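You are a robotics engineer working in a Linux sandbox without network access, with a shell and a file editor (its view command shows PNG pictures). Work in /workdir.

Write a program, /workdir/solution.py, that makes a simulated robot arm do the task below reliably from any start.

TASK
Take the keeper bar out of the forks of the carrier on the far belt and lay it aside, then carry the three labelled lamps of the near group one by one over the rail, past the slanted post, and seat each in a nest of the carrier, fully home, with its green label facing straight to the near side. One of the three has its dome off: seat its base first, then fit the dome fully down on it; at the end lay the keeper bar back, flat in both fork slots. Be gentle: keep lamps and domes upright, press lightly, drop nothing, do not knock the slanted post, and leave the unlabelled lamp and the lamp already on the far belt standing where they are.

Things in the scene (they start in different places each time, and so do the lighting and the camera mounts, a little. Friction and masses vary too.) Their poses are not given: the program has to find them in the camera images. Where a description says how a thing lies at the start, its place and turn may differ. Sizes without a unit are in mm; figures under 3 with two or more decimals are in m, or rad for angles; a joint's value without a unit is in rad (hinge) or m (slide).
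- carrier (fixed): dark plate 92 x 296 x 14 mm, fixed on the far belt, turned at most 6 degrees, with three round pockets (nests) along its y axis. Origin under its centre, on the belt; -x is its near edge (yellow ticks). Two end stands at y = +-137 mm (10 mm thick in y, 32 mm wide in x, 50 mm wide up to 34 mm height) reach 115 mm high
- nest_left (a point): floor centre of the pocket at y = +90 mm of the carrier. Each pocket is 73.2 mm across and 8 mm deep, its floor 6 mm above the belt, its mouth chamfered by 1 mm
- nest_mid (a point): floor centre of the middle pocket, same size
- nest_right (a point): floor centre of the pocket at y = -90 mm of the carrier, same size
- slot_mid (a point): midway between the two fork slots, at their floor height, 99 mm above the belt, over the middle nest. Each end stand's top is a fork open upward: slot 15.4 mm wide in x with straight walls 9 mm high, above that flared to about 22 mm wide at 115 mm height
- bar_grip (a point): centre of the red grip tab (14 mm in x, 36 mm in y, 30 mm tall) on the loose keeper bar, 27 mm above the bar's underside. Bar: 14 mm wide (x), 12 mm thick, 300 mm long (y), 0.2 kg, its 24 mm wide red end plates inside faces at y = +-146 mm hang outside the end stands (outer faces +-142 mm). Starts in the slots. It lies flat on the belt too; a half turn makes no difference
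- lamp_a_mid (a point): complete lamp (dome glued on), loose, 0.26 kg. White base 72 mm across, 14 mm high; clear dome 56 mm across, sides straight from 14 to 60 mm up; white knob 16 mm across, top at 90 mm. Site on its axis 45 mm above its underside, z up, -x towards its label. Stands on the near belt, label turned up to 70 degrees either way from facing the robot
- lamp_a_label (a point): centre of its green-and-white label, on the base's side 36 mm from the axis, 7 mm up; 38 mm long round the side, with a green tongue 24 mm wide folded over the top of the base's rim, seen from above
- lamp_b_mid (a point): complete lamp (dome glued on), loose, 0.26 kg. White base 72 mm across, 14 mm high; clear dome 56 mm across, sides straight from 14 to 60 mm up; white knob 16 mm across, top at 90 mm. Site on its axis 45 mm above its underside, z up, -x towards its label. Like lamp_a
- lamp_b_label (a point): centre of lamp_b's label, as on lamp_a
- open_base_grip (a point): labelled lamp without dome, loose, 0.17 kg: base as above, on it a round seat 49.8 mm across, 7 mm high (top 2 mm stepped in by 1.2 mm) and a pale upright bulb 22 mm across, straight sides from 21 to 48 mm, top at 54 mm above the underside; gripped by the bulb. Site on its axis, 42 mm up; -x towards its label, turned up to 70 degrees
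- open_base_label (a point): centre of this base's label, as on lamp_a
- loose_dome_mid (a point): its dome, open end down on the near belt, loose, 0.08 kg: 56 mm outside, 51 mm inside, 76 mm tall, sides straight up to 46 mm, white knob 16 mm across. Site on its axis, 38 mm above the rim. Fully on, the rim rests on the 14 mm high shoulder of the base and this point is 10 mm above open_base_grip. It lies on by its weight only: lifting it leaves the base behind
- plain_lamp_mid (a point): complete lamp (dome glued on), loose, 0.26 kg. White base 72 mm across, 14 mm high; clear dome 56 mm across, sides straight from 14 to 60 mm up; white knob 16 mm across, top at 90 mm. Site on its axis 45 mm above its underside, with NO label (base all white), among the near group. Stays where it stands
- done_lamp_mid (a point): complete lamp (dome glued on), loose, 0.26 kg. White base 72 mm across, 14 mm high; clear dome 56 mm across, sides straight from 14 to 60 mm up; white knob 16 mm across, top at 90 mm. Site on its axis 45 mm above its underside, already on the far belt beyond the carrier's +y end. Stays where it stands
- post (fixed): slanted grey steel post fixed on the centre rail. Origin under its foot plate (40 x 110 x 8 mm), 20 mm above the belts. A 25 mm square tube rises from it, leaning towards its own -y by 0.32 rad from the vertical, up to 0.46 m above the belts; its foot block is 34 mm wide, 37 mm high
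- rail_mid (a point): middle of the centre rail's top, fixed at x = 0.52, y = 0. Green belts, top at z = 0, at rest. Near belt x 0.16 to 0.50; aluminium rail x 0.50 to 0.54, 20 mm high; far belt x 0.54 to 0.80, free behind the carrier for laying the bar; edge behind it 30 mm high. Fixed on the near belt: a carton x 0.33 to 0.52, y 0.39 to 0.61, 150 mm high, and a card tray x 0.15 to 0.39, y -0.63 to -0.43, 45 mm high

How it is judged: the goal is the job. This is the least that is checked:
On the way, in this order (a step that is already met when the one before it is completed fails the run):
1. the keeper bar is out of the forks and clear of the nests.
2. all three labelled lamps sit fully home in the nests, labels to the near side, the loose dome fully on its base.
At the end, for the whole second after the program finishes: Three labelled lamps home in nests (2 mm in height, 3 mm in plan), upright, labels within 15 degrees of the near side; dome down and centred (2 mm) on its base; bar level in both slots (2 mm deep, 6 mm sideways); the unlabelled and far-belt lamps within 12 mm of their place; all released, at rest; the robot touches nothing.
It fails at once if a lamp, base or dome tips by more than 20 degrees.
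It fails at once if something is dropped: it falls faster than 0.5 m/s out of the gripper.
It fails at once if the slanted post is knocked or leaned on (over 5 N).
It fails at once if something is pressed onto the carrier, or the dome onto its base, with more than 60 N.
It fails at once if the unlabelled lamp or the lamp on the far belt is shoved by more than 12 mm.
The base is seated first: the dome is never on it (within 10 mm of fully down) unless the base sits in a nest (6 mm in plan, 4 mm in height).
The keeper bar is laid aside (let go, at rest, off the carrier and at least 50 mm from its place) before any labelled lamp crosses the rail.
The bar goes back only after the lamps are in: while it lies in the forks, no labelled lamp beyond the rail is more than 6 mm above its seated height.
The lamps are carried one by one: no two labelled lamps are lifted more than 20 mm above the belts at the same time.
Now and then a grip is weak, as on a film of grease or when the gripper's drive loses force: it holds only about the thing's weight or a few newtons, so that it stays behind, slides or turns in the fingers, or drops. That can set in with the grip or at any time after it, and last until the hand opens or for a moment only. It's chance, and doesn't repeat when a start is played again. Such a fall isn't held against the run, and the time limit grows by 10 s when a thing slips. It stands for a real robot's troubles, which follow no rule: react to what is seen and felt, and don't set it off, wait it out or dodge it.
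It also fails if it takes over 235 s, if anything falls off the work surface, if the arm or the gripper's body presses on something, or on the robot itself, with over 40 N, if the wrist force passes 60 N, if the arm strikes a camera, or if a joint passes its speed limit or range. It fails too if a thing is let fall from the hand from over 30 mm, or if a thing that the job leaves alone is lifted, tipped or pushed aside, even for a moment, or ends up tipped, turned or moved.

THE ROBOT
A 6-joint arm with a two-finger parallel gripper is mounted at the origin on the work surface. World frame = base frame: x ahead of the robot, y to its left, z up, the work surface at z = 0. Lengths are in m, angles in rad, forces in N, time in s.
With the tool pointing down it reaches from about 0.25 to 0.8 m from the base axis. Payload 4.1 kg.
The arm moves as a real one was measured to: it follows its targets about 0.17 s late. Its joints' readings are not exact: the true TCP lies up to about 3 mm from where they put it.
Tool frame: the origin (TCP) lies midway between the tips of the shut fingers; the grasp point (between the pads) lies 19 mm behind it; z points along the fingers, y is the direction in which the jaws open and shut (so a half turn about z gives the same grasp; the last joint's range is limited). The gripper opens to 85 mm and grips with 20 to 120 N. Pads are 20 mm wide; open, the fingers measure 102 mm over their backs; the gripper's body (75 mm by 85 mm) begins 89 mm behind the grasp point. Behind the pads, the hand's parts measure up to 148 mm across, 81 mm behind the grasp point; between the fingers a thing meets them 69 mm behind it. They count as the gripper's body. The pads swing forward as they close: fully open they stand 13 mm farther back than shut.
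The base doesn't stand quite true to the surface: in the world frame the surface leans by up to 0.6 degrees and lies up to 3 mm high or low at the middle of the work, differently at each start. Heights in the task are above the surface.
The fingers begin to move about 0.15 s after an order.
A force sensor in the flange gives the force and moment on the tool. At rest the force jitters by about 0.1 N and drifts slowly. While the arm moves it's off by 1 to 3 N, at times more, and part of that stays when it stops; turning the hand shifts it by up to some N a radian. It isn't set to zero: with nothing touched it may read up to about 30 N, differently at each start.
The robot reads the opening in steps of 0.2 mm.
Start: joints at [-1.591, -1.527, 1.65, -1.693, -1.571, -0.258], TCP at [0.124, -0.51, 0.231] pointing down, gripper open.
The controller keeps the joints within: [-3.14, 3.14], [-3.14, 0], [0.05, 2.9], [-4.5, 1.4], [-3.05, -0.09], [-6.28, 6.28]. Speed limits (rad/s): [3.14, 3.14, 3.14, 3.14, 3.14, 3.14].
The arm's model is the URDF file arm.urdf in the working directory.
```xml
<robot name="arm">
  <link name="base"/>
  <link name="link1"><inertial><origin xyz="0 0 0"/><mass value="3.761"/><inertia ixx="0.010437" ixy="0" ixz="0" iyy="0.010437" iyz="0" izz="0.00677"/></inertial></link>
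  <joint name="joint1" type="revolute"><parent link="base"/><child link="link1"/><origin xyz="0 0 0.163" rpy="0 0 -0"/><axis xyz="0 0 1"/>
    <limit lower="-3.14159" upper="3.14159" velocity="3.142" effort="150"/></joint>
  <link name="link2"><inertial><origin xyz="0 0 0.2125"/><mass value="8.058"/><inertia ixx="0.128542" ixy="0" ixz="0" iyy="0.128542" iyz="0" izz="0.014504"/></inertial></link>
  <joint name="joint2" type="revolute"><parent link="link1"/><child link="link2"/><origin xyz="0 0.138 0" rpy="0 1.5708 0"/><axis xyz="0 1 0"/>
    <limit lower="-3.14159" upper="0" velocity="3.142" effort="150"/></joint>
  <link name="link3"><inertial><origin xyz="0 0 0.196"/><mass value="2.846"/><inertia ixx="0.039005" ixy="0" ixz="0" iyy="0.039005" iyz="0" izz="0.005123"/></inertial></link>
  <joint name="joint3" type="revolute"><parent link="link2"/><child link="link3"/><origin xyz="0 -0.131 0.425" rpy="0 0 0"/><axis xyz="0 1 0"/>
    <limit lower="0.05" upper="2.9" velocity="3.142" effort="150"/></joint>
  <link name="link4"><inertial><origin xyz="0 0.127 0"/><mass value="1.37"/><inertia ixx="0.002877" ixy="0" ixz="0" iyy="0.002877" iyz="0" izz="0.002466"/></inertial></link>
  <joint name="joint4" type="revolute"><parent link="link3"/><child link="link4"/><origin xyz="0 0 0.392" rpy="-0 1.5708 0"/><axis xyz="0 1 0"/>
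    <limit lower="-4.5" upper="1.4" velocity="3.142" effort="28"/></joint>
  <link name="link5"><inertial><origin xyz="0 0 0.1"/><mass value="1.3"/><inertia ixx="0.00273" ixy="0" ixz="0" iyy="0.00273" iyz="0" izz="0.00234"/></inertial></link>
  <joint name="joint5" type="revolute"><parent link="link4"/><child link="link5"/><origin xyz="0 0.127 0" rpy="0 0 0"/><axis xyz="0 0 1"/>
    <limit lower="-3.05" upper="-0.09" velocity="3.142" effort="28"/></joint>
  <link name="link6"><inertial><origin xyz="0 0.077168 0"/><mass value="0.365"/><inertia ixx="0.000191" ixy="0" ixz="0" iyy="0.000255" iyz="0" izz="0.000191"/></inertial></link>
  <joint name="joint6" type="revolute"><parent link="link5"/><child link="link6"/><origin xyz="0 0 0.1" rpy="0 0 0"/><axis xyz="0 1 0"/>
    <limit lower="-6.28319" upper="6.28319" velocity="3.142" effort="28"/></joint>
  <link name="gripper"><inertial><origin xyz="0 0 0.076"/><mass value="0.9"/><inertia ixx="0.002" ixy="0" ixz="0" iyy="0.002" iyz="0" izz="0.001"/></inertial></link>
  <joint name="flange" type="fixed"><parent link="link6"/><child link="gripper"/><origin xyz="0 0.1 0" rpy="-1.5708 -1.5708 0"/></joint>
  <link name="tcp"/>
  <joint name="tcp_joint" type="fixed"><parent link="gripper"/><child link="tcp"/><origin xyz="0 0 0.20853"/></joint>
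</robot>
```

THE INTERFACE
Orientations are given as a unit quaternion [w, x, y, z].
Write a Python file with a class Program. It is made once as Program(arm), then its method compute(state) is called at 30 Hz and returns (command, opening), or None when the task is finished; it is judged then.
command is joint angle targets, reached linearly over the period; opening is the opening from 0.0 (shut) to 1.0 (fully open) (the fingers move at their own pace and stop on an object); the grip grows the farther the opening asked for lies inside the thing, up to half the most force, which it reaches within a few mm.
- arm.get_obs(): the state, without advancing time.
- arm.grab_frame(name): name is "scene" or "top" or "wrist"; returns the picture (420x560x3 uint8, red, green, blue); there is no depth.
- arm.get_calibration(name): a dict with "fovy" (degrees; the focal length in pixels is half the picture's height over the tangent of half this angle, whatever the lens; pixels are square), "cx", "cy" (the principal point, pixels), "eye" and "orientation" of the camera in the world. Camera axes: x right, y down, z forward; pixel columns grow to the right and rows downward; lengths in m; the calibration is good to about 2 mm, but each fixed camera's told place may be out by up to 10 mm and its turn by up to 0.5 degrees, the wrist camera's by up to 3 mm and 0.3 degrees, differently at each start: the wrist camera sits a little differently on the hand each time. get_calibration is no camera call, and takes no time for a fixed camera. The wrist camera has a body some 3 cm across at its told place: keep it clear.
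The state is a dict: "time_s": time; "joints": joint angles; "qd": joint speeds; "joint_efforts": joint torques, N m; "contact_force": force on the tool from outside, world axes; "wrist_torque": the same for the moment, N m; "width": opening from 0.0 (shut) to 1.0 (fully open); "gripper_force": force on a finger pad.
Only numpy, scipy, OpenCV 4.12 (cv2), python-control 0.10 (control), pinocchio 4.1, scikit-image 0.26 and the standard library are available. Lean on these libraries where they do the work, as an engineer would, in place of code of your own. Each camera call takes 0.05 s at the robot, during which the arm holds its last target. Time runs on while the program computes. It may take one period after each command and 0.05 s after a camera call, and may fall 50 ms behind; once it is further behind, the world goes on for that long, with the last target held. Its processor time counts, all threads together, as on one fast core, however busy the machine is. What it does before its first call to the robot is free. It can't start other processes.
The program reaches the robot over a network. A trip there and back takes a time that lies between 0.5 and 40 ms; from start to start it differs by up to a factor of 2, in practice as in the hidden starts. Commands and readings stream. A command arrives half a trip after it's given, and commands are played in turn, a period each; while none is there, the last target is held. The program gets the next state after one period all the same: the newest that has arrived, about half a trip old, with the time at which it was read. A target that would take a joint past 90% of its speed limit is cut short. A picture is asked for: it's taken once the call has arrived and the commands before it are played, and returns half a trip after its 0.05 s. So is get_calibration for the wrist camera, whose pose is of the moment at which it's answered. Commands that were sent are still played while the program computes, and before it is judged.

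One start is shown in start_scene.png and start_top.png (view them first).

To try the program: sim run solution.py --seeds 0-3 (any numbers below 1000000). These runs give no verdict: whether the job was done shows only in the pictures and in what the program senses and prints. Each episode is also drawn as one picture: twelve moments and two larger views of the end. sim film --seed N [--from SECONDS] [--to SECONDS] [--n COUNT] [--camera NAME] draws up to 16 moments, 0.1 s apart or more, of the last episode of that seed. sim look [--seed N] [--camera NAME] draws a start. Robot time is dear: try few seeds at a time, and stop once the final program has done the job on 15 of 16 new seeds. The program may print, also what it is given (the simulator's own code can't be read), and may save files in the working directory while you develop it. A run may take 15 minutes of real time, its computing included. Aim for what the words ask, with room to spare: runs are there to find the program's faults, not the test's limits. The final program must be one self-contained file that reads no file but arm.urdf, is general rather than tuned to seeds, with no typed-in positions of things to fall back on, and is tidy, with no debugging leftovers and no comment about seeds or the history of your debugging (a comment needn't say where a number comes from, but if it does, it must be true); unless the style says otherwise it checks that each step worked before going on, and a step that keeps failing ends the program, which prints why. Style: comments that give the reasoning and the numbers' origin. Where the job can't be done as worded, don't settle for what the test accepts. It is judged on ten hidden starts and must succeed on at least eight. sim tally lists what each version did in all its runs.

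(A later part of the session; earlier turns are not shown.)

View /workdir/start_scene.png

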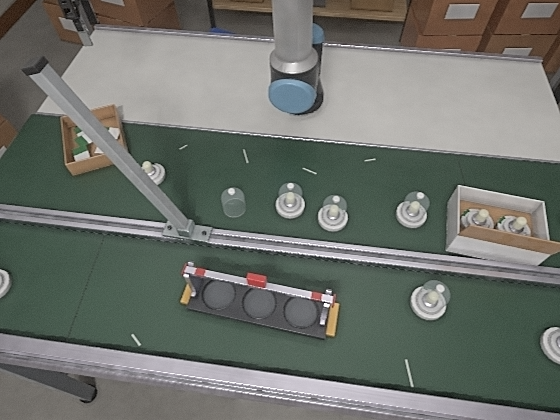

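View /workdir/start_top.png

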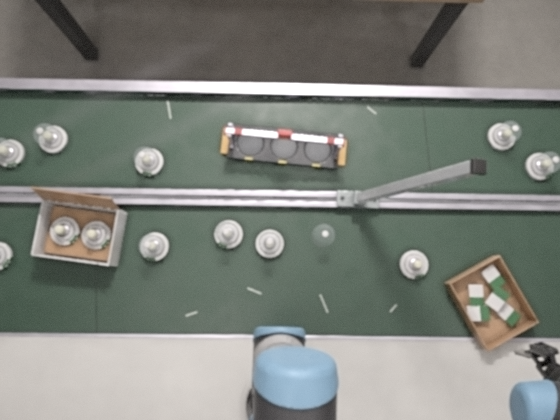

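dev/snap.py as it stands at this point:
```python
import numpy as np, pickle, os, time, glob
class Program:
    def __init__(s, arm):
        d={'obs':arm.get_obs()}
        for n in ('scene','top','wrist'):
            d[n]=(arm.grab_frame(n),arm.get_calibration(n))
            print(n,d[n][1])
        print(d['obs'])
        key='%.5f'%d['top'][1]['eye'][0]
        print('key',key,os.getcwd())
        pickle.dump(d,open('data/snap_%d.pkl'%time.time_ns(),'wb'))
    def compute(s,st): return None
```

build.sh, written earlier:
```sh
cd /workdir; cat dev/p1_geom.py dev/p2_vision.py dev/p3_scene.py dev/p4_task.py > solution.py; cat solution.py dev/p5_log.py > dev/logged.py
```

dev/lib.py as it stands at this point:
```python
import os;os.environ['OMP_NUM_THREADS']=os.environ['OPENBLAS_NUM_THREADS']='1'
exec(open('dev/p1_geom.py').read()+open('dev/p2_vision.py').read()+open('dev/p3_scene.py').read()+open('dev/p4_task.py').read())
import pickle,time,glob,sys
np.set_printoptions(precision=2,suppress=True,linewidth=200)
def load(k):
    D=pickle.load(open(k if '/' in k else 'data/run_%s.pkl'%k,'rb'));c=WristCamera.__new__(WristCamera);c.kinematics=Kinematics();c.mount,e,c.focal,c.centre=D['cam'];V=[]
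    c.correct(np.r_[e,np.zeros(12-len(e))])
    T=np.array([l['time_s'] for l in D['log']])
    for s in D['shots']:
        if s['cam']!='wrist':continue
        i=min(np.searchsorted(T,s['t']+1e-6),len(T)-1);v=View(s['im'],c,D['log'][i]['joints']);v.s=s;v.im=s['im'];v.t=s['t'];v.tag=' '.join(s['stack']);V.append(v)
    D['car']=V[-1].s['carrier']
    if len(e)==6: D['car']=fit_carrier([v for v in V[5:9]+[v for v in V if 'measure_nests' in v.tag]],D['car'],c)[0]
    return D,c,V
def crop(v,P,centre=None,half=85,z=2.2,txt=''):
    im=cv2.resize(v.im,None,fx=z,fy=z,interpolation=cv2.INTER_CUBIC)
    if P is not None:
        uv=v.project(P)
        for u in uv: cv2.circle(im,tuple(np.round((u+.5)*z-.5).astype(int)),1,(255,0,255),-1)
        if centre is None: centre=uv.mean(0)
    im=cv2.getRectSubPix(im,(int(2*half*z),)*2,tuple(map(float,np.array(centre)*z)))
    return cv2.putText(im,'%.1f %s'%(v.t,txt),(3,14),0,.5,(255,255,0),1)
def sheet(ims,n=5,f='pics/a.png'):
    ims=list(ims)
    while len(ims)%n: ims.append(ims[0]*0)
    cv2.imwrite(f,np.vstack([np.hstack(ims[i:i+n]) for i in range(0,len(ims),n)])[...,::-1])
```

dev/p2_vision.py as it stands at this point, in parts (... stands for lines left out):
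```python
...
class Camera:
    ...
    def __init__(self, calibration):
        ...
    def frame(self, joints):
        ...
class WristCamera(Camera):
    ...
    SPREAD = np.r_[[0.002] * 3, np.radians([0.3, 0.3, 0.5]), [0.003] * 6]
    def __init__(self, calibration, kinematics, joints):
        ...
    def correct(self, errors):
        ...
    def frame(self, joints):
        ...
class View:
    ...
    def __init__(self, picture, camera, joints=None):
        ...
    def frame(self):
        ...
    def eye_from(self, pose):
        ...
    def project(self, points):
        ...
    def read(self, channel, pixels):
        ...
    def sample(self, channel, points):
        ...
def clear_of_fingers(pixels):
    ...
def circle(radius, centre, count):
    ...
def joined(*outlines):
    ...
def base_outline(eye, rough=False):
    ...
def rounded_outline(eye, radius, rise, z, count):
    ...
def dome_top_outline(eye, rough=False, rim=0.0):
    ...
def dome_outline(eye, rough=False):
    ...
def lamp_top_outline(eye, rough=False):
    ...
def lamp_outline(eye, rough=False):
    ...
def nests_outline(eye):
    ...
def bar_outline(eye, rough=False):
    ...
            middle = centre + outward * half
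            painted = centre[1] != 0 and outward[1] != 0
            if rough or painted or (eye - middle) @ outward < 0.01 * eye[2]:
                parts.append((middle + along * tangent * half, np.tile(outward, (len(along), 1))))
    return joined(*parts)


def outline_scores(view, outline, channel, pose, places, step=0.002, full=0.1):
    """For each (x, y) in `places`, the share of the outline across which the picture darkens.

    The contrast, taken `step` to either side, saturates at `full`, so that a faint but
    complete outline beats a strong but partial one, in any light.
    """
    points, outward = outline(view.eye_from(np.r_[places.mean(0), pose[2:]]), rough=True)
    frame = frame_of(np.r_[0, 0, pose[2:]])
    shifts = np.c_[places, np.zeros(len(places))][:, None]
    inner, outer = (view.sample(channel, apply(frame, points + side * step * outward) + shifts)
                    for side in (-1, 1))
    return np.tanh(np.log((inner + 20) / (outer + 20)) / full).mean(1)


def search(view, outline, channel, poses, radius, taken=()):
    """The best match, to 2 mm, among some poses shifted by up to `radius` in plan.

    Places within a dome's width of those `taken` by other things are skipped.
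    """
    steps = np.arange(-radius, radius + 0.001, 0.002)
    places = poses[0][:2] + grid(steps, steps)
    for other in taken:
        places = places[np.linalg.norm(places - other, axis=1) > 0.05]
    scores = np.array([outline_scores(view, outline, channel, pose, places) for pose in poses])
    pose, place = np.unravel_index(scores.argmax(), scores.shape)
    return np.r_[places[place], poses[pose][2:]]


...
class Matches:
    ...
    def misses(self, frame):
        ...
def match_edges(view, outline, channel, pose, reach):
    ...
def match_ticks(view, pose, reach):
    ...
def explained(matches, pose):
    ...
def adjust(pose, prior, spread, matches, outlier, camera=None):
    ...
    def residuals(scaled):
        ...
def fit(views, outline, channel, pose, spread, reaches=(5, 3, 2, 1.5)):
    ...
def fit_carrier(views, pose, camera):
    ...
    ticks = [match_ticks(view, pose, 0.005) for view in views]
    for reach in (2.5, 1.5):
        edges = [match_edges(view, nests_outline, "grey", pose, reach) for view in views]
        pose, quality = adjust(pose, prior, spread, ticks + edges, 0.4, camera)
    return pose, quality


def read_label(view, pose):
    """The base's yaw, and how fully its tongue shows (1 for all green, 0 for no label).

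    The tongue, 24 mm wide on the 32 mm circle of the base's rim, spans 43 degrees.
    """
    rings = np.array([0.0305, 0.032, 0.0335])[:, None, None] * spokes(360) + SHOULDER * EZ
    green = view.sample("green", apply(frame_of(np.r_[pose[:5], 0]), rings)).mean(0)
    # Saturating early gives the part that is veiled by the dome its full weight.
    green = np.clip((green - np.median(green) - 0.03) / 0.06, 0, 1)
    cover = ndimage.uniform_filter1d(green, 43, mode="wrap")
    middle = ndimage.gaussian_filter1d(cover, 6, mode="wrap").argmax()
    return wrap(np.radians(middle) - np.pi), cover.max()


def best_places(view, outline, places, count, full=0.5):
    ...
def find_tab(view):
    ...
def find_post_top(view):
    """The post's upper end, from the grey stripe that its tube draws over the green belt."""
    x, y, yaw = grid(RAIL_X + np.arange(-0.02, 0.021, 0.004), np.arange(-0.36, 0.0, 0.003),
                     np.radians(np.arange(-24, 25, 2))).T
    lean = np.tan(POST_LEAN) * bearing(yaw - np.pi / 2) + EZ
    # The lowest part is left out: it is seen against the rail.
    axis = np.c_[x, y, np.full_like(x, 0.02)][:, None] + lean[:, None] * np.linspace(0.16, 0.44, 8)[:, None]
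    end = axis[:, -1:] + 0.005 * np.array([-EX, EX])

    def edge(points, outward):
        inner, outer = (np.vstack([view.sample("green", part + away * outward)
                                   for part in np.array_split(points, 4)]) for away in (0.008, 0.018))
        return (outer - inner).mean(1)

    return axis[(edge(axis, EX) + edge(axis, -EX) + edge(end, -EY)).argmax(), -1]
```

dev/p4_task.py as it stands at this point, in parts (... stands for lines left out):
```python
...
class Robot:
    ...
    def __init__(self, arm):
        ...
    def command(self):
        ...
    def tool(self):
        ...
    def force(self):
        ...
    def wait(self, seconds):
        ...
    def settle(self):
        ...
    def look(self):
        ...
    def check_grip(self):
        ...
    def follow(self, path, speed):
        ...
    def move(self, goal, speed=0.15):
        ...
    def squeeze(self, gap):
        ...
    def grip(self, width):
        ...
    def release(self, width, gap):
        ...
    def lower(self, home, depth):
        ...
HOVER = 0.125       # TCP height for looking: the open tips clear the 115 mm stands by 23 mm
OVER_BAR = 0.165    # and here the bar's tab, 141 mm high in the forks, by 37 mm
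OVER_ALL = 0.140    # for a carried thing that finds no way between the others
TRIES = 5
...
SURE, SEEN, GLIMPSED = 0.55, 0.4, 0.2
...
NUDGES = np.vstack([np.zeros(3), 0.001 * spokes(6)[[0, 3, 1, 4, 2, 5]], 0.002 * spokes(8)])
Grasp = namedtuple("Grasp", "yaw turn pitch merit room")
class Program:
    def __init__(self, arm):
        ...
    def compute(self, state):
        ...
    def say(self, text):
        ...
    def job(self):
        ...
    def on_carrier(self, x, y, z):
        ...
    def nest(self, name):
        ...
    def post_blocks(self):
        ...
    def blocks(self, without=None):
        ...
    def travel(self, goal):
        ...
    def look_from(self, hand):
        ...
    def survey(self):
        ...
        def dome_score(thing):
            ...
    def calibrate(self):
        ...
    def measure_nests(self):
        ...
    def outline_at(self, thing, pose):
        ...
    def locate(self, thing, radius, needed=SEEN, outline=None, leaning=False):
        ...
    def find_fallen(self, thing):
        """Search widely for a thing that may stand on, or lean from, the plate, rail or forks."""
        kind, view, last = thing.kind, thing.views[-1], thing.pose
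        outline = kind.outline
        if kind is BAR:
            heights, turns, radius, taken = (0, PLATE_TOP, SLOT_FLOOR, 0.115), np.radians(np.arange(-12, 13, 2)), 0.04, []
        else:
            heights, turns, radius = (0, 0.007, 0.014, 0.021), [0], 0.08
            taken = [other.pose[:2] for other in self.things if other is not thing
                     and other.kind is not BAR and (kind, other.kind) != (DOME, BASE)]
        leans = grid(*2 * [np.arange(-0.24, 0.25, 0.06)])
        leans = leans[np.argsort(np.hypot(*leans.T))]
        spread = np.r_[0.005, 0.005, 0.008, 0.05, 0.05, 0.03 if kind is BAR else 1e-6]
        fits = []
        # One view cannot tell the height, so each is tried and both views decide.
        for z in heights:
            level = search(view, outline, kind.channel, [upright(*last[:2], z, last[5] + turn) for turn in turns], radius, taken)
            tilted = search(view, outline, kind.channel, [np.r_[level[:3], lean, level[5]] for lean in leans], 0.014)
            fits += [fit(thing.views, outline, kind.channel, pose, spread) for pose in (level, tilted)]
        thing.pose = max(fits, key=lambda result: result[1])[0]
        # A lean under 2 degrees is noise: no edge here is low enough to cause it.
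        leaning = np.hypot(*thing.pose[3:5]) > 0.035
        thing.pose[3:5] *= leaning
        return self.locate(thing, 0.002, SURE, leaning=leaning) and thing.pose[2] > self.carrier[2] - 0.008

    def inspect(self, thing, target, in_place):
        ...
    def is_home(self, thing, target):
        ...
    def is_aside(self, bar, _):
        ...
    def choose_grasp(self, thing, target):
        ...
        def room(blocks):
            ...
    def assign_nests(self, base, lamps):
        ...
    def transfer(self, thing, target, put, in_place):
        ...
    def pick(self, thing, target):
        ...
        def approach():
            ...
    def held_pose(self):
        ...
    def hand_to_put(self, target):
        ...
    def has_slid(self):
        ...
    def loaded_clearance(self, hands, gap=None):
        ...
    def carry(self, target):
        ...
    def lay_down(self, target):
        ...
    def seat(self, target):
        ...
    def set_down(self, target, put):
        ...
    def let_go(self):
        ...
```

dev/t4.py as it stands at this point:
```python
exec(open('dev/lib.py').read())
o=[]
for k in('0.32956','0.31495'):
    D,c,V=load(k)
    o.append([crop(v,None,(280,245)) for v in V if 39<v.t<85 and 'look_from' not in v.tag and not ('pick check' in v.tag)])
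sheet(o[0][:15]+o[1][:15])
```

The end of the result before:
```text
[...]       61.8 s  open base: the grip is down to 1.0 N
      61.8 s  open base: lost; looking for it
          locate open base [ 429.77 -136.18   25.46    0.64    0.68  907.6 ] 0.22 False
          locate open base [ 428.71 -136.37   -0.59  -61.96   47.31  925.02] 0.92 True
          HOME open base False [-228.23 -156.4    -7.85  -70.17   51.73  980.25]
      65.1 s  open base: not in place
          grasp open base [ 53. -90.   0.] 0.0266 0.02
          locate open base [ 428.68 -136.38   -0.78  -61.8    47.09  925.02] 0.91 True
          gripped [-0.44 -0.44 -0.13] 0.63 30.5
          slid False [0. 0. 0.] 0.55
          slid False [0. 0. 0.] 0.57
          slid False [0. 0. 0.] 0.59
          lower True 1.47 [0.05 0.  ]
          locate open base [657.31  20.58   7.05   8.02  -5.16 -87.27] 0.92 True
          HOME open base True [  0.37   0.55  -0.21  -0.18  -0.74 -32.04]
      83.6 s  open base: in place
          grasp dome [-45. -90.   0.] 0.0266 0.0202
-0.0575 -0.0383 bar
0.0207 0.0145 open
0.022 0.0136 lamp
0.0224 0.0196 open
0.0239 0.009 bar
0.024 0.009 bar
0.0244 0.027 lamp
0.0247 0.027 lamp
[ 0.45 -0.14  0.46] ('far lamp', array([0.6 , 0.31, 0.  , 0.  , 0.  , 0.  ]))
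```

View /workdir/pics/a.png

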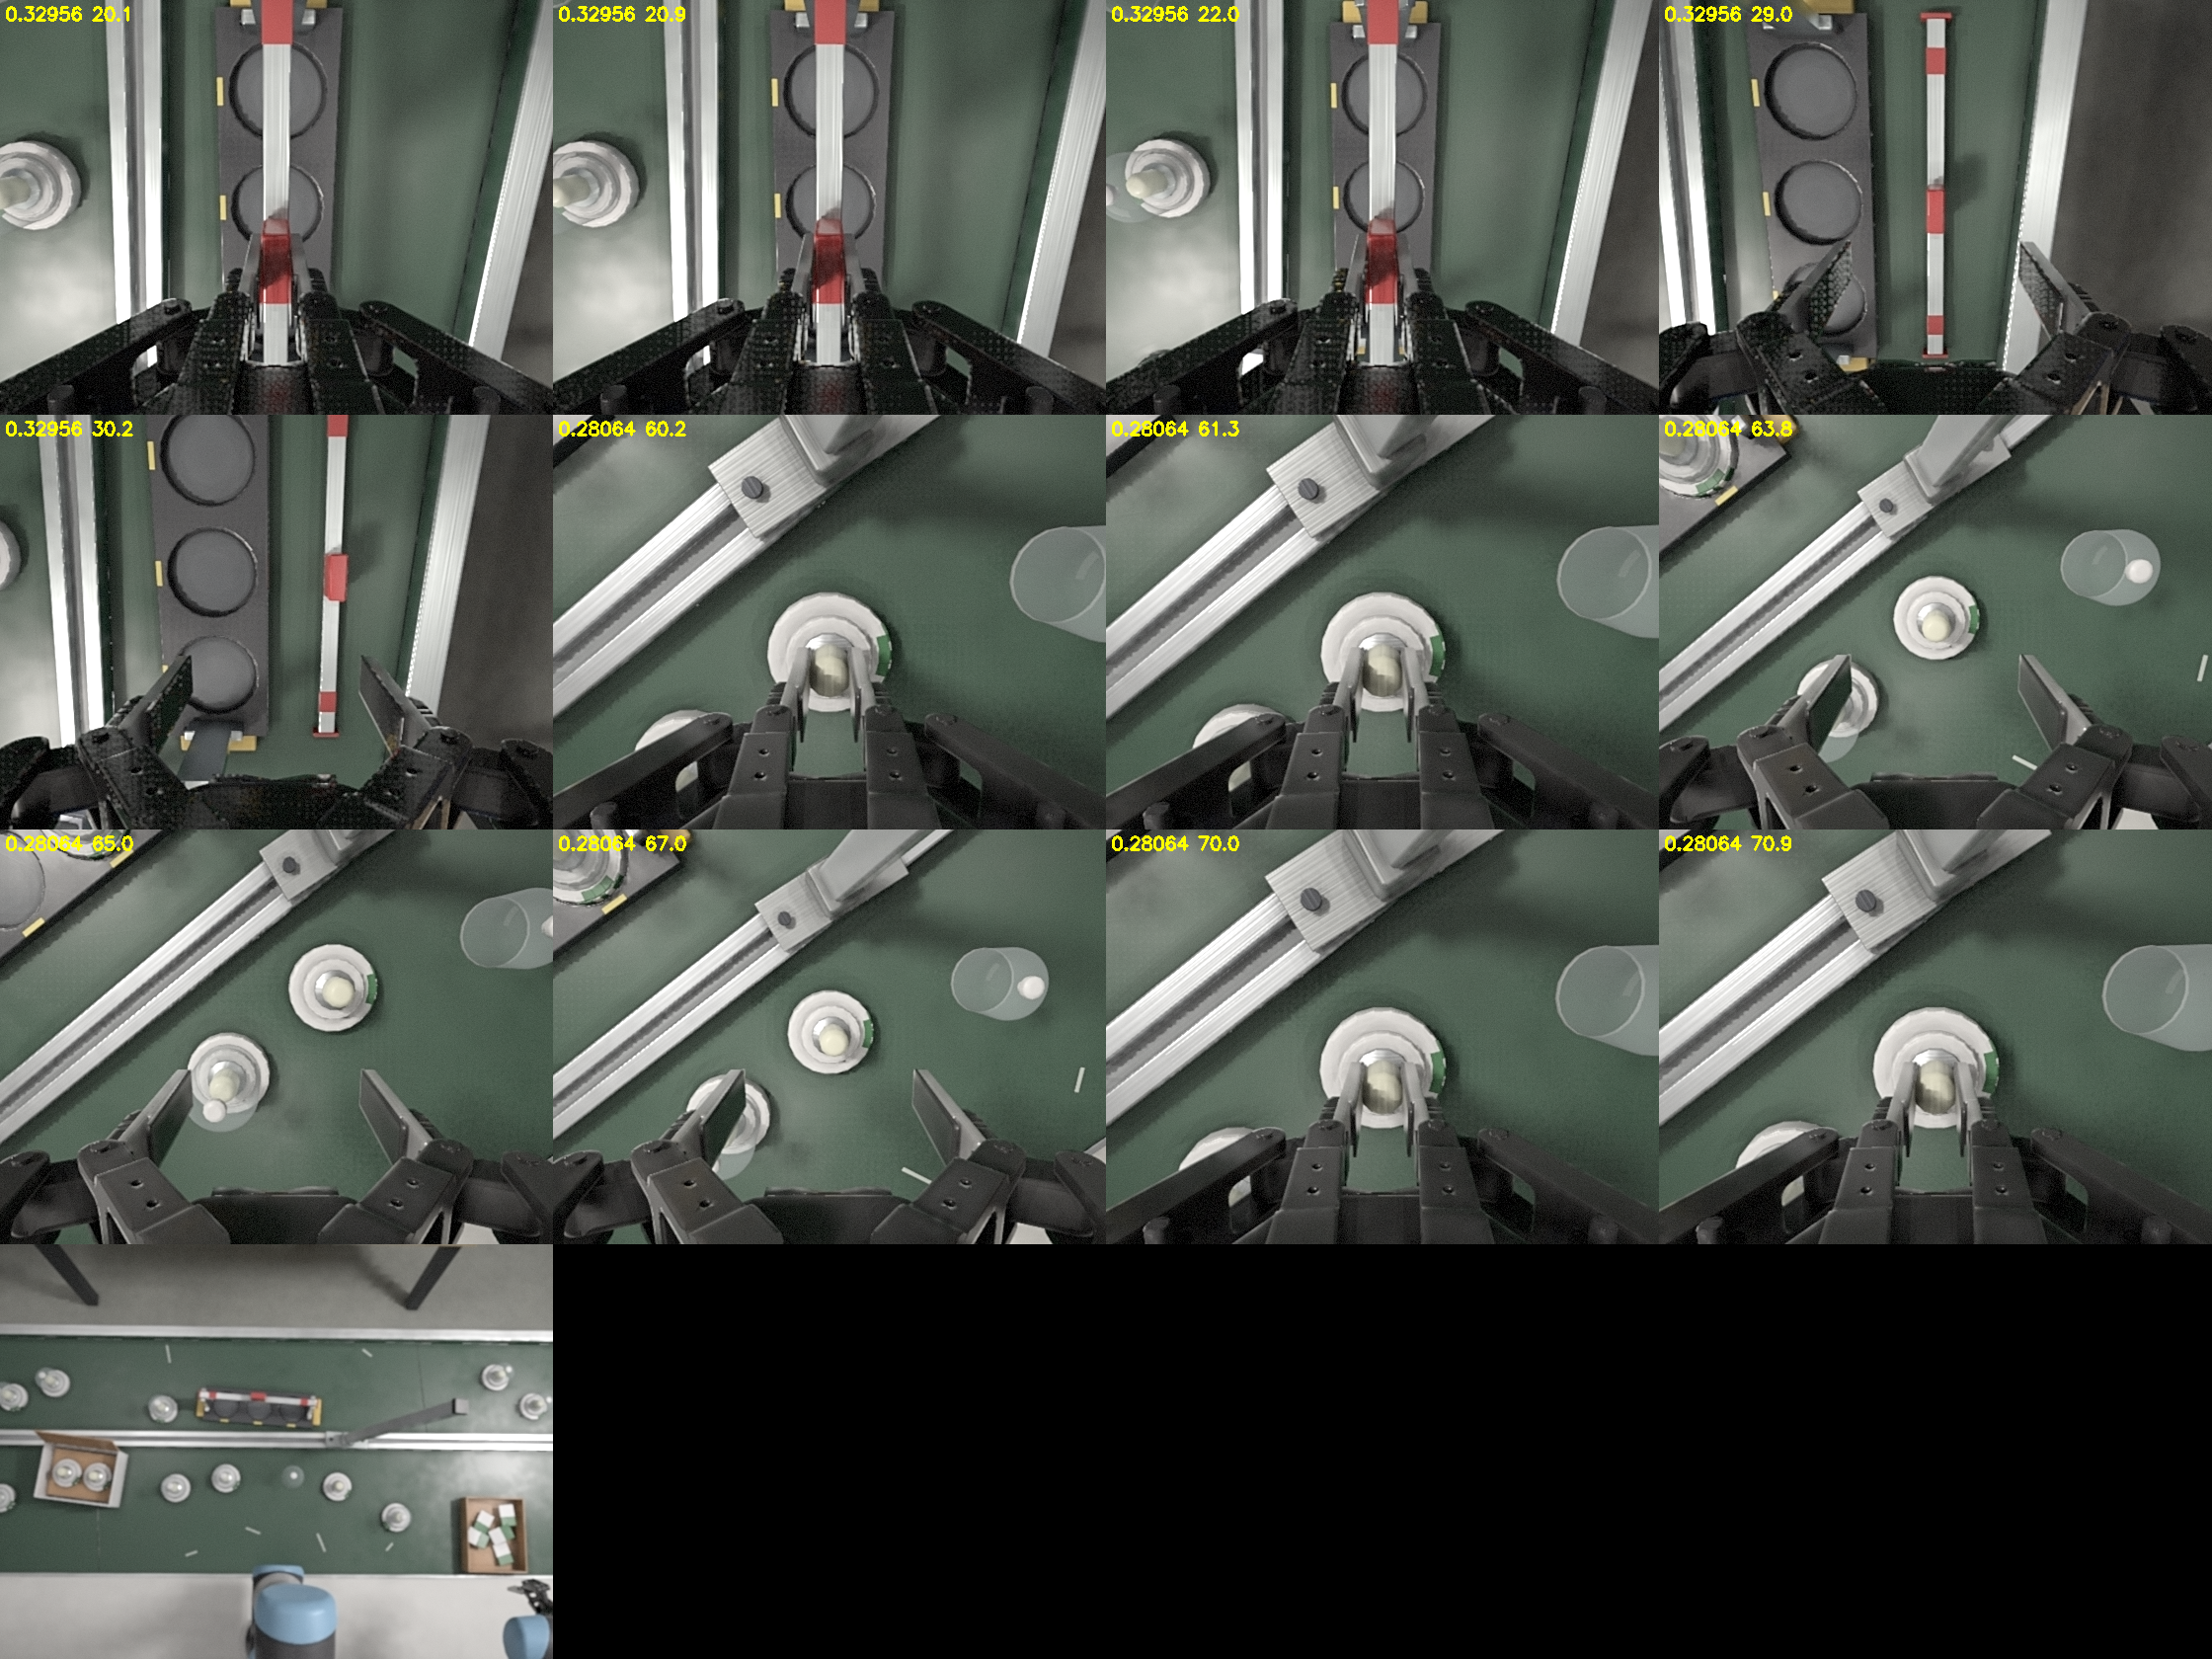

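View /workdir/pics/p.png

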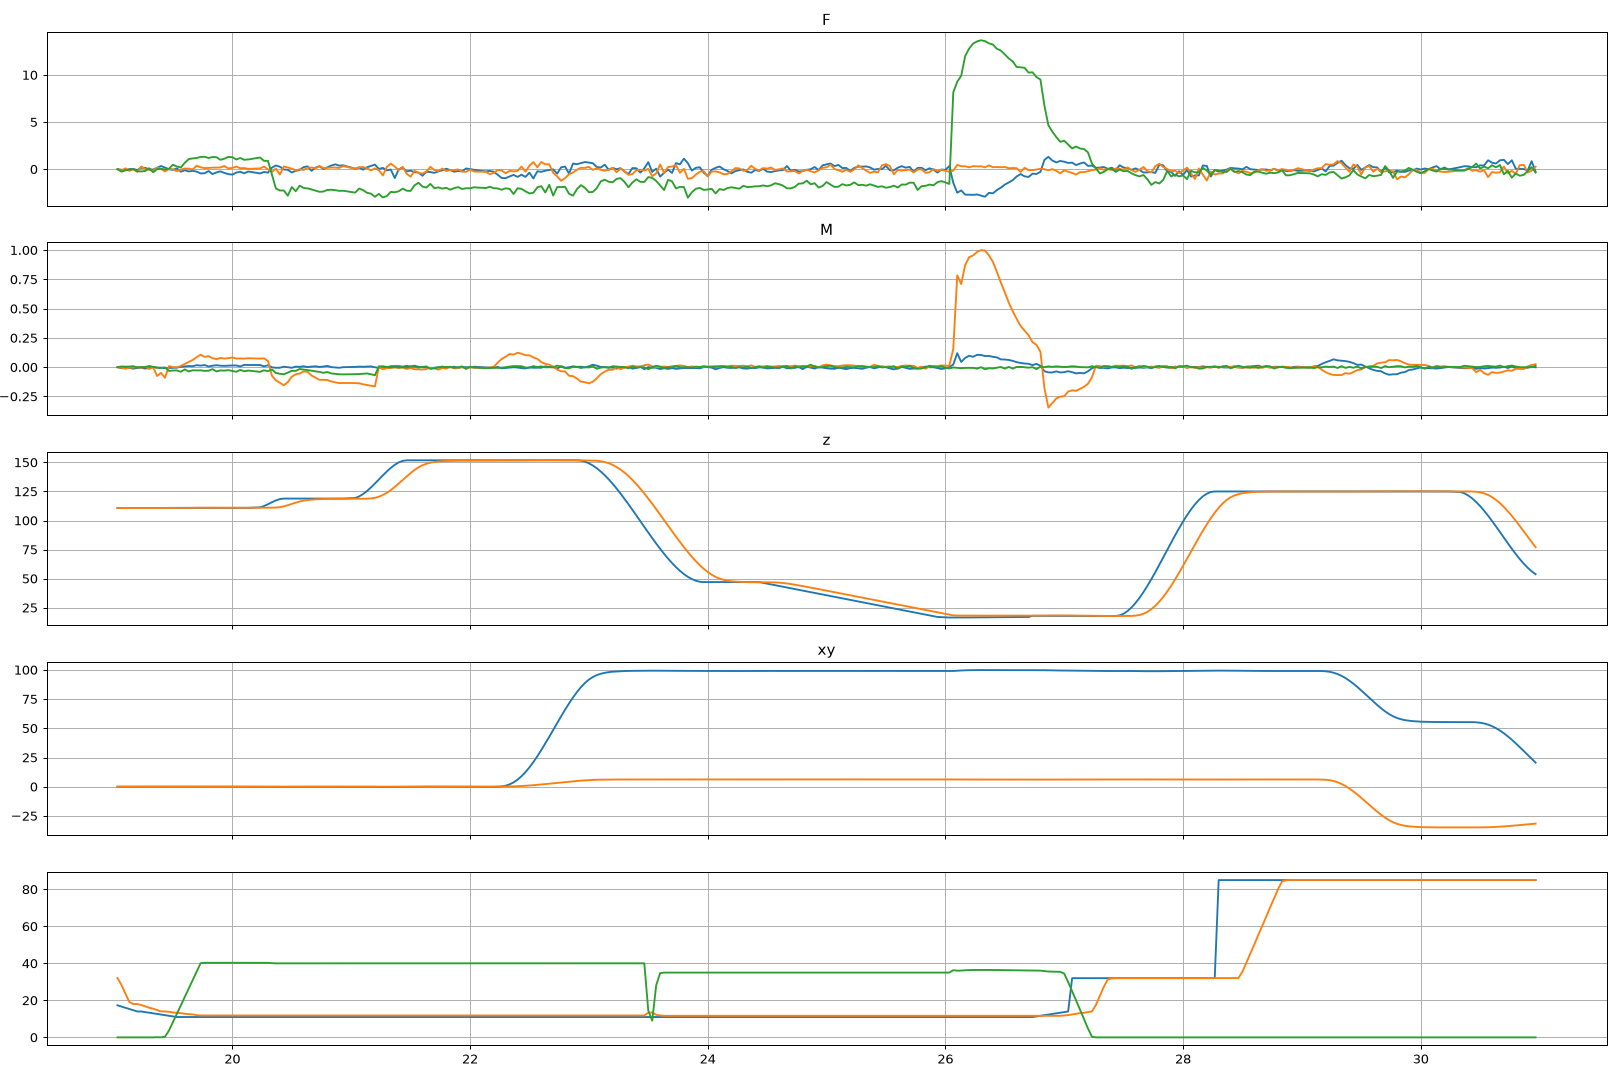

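```bash
cd /workdir; python3 - <<'E'
exec(open('dev/ed.py').read())
s=open('dev/p2_vision.py').read()
s=rep(s,"    return axis[(edge(axis, EX) + edge(axis, -EX) + edge(end, -EY)).argmax(), -1]",'''    # The rail is such a stripe too, but has no end: each of the three edges must be there.
    edges = np.maximum([edge(axis, EX), edge(axis, -EX), edge(end, -EY)], 0)
    return axis[edges.prod(0).argmax(), -1]''')
open('dev/p2_vision.py','w').write(s)
s=open('dev/p4_task.py').read()
s=sub(s,"        # A lean under 2 degrees","        thing.pose[3:5] *= leaning",'''        # A lean is real only if there is something to lean from; no edge here gives under 2 degrees.
        hull = apply(frame_of(thing.pose), thing.hull())
        propped = min(other.distance(hull).min() for other in self.blocks(without=thing)) < 0.005
        leaning = propped and np.hypot(*thing.pose[3:5]) > 0.035
''')
open('dev/p4_task.py','w').write(s)
E
sh dev/build.sh; sim run dev/snap.py --seeds 12-47 | tail -1
cat > dev/t14.py <<'E'
exec(open('dev/lib.py').read())
from multiprocessing import Pool
class A:
    def __init__(s,d):s.d=d
    def get_obs(s):return s.d['obs']
    def get_calibration(s,n):return s.d[n][1]
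    def grab_frame(s,n):return s.d[n][0]
class R(Robot):
    def look(s):yield;return None
    def lower(s,home,d):s.hand=at_height(s.hand,home);yield;return True
class P(Program):
    """Planner-only dry run: top camera real, wrist vision stubbed."""
    def say(s,t):s.last=t
    def calibrate(s):s.carrier[5]=s.cy
    def locate(s,t,*a,**k):
        if 'outline' in k:t.pose[5]=np.radians(s.r.choice([-70,70,s.r.uniform(-70,70),s.r.uniform(-70,70)]))
        return True
    def has_slid(s):yield;return False
    def carry(s,t):
        yield from super().carry(t)
        if s.held.kind is not BAR and s.held_pose()[2]>.13:s.high+=1
def one(a):
    fn,seed=a;d=pickle.load(open(fn,'rb'));p=P(A(d));p.robot=R(A(d));p.r=r=np.random.default_rng(seed);p.cy=r.uniform(-.105,.105);p.high=0
    pl=r.integers(4);g=globals();g['read_label']=lambda v,q:(0,0 if q is p.things[pl].pose else 1);g['fit']=lambda v,o,c,q,*a:(q,1)
    g['outline_scores']=lambda v,*a,**k:OS(v,*a,**k) if v else [r.random()]
    st=dict(d['obs'],gripper_force=35);H=[];Q=[]
    while (c:=p.compute(st)) is not None:
        st=dict(st,joints=c[0],width=c[1],time_s=st['time_s']+PERIOD);H.append(np.r_[p.robot.hand,p.robot.gap]);Q.append(c[0])
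    H=np.array(H);Q=np.array(Q);pc=min(clearance(H[np.ceil(H[:,6]/.017)==k,:6],k*.017,p.post_blocks()).min() for k in set(np.ceil(H[:,6]/.017)))
    im=d['top'][0].copy();v=View(im,Camera(d['top'][1]))
    for q,col in[(t.pose[:3],(255,0,0) if t.kind is DOME else(255,0,255)) for t in T0(d)]+[(p.post_top,(0,255,255))]:cv2.circle(im,tuple(v.project(q).round().astype(int)),4,col,-1)
    return '%s %s post %s car %s postclear %.0f high %d q6 %.2f %.2f'%(fn[-10:-4],p.last,p.post_top[:2]*1e3,p.carrier[:2]*1e3,pc*1e3,p.high,Q[:,5].min(),Q[:,5].max()),im[110:310,110:520]
def T0(d):
    p=Program(A(d));p.compute(d['obs']);return p.things
OS=outline_scores
F=sorted(glob.glob('data/start*.pkl')+glob.glob('data/snap*.pkl'))
with Pool(4) as pool:O=pool.map(one,[(f,i+int(sys.argv[1])) for i,f in enumerate(F)])
for o in O:print(o[0])
sheet([o[1] for o in O],5)
E
time python3 dev/t14.py 0
```

View /workdir/pics/a.png

```text
36 run
846317 the job is done post [ 511.71 -318.39] car [610.  52.] postclear 33 high 0 q6 -0.26 4.62
533115 the job is done post [ 529.83 -316.46] car [628.  42.] postclear 25 high 0 q6 -0.26 4.93
612993 the job is done post [ 501.68 -328.63] car [622.  40.] postclear 19 high 0 q6 -0.26 4.68
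191662 the job is done post [ 521.83 -316.46] car [656.  40.] postclear 30 high 0 q6 -0.26 4.72
107623 the job is done post [ 503.71 -357.39] car [620.  -8.] postclear 32 high 0 q6 -0.36 4.52
221346 the job is done post [ 512.76 -337.01] car [628. -52.] postclear 31 high 0 q6 -0.26 4.45
844810 the job is done post [ 511.71 -354.39] car [638.   8.] postclear 29 high 0 q6 -0.26 4.58
287087 the job is done post [ 514.68 -311.6 ] car [654.   8.] postclear 29 high 0 q6 -0.26 4.63
811542 the job is done post [ 503.71 -351.39] car [662. -32.] postclear 32 high 0 q6 -0.47 4.56
445845 the job is done post [ 497.68 -340.63] car [630.  32.] postclear 27 high 0 q6 -0.26 4.59
202073 the job is done post [ 529.83 -328.46] car [642. -36.] postclear 28 high 0 q6 -0.26 4.48
296320 the job is done post [ 505.68 -349.63] car [648. -30.] postclear 15 high 0 q6 -0.26 4.61
160400 the job is done post [ 498.68 -314.6 ] car [624.  48.] postclear 40 high 0 q6 -0.26 4.70
653407 the job is done post [ 491.71 -348.39] car [594.  -6.] postclear 29 high 0 q6 -0.26 4.51
318906 the job is done post [ 521.09 -349.72] car [612. -22.] postclear 31 high 0 q6 -0.26 4.97
463430 the job is done post [ 509.68 -325.63] car [638.  38.] postclear 23 high 0 q6 -0.37 4.60
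594390 the job is done post [ 521.83 -322.46] car [660.   0.] postclear 33 high 0 q6 -0.26 4.56
652825 the job is done post [ 517.83 -346.46] car [600.   2.] postclear 30 high 0 q6 -0.26 4.53
798011 the job is done post [ 508.76 -337.01] car [630.  46.] postclear 40 high 0 q6 -0.59 4.66
571586 the job is done post [ 529.83 -352.46] car [644.  14.] postclear 32 high 0 q6 -0.26 4.61
798372 the job is done post [ 511.71 -330.39] car [654.  28.] postclear 38 high 0 q6 -0.28 4.66
007052 the job is done post [ 500.73 -339.48] car [656. -26.] postclear 25 high 0 q6 -0.26 4.50
441640 the job is done post [ 512.76 -325.01] car [600.  80.] postclear 15 high 0 q6 -0.63 4.73
790328 the job is done post [ 500.73 -327.48] car [650. -38.] postclear 29 high 0 q6 -0.26 4.48
671193 the job is done post [ 511.71 -363.39] car [658. -38.] postclear 34 high 0 q6 -0.70 4.55
949109 the job is done post [ 526.91 -355.72] car [654.  48.] postclear 30 high 0 q6 -0.26 4.72
592566 the job is done post [ 504.73 -333.48] car [628. -36.] postclear 32 high 0 q6 -0.26 4.51
207083 the job is done post [ 520.   -337.81] car [638. -18.] postclear 20 high 0 q6 -0.26 5.10
172171 the job is done post [ 491.71 -330.39] car [656.  52.] postclear 29 high 0 q6 -0.26 4.63
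647928 the job is done post [ 516.   -328.81] car [638. -20.] postclear 29 high 0 q6 -0.26 4.64
681732 the job is done post [ 525.83 -352.46] car [642. -46.] postclear 19 high 0 q6 -0.72 4.56
561204 the job is done post [ 521.83 -343.46] car [618.   8.] postclear 40 high 0 q6 -0.26 4.54
900727 the job is done post [ 509.68 -328.63] car [608. -12.] postclear 17 high 0 q6 -0.26 4.62
343483 the job is done post [ 529.83 -340.46] car [658. -20.] postclear 35 high 0 q6 -0.26 4.56
783740 the job is done post [ 508.76 -328.01] car [616. -62.] postclear 10 high 0 q6 -0.60 4.57
427208 the job is done post [ 529.83 -346.46] car [624.  62.] postclear 26 high 0 q6 -0.69 4.70
start0 the job is done post [ 504.73 -324.48] car [654. -44.] postclear 22 high 0 q6 -0.31 4.58
start1 the job is done post [ 507.71 -348.39] car [636.  18.] postclear 31 high 0 q6 -0.26 4.57
tart10 the job is done post [ 506.68 -320.6 ] car [654. -34.] postclear 25 high 0 q6 -0.26 4.53
tart11 the job is done post [ 500.76 -334.01] car [590.   8.] postclear 16 high 0 q6 -0.26 4.57
start2 the job is done post [ 509.68 -334.63] car [664.  30.] postclear 30 high 0 q6 -0.26 4.59
start3 the job is done post [ 511.71 -363.39] car [626. -48.] postclear 40 high 0 q6 -0.26 4.45
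start4 the job is done post [ 503.71 -336.39] car [660.  10.] postclear 33 high 0 q6 -0.26 4.56
start5 the job is done post [ 498.68 -317.6 ] car [654.  12.] postclear 31 high 0 q6 -0.26 4.56
start6 the job is done post [ 524.   -361.81] car [642. -16.] postclear 39 high 0 q6 -0.26 4.63
start7 the job is done post [ 500.73 -345.48] car [656.  20.] postclear 33 high 0 q6 -0.26 4.59
start8 the job is done post [ 506.68 -350.6 ] car [632.   6.] postclear 29 high 0 q6 -0.26 4.82
start9 the job is done post [ 509.68 -337.63] car [638. -34.] postclear 32 high 0 q6 -0.26 5.31

real	0m25.371s
user	1m33.761s
sys	0m3.617s
```

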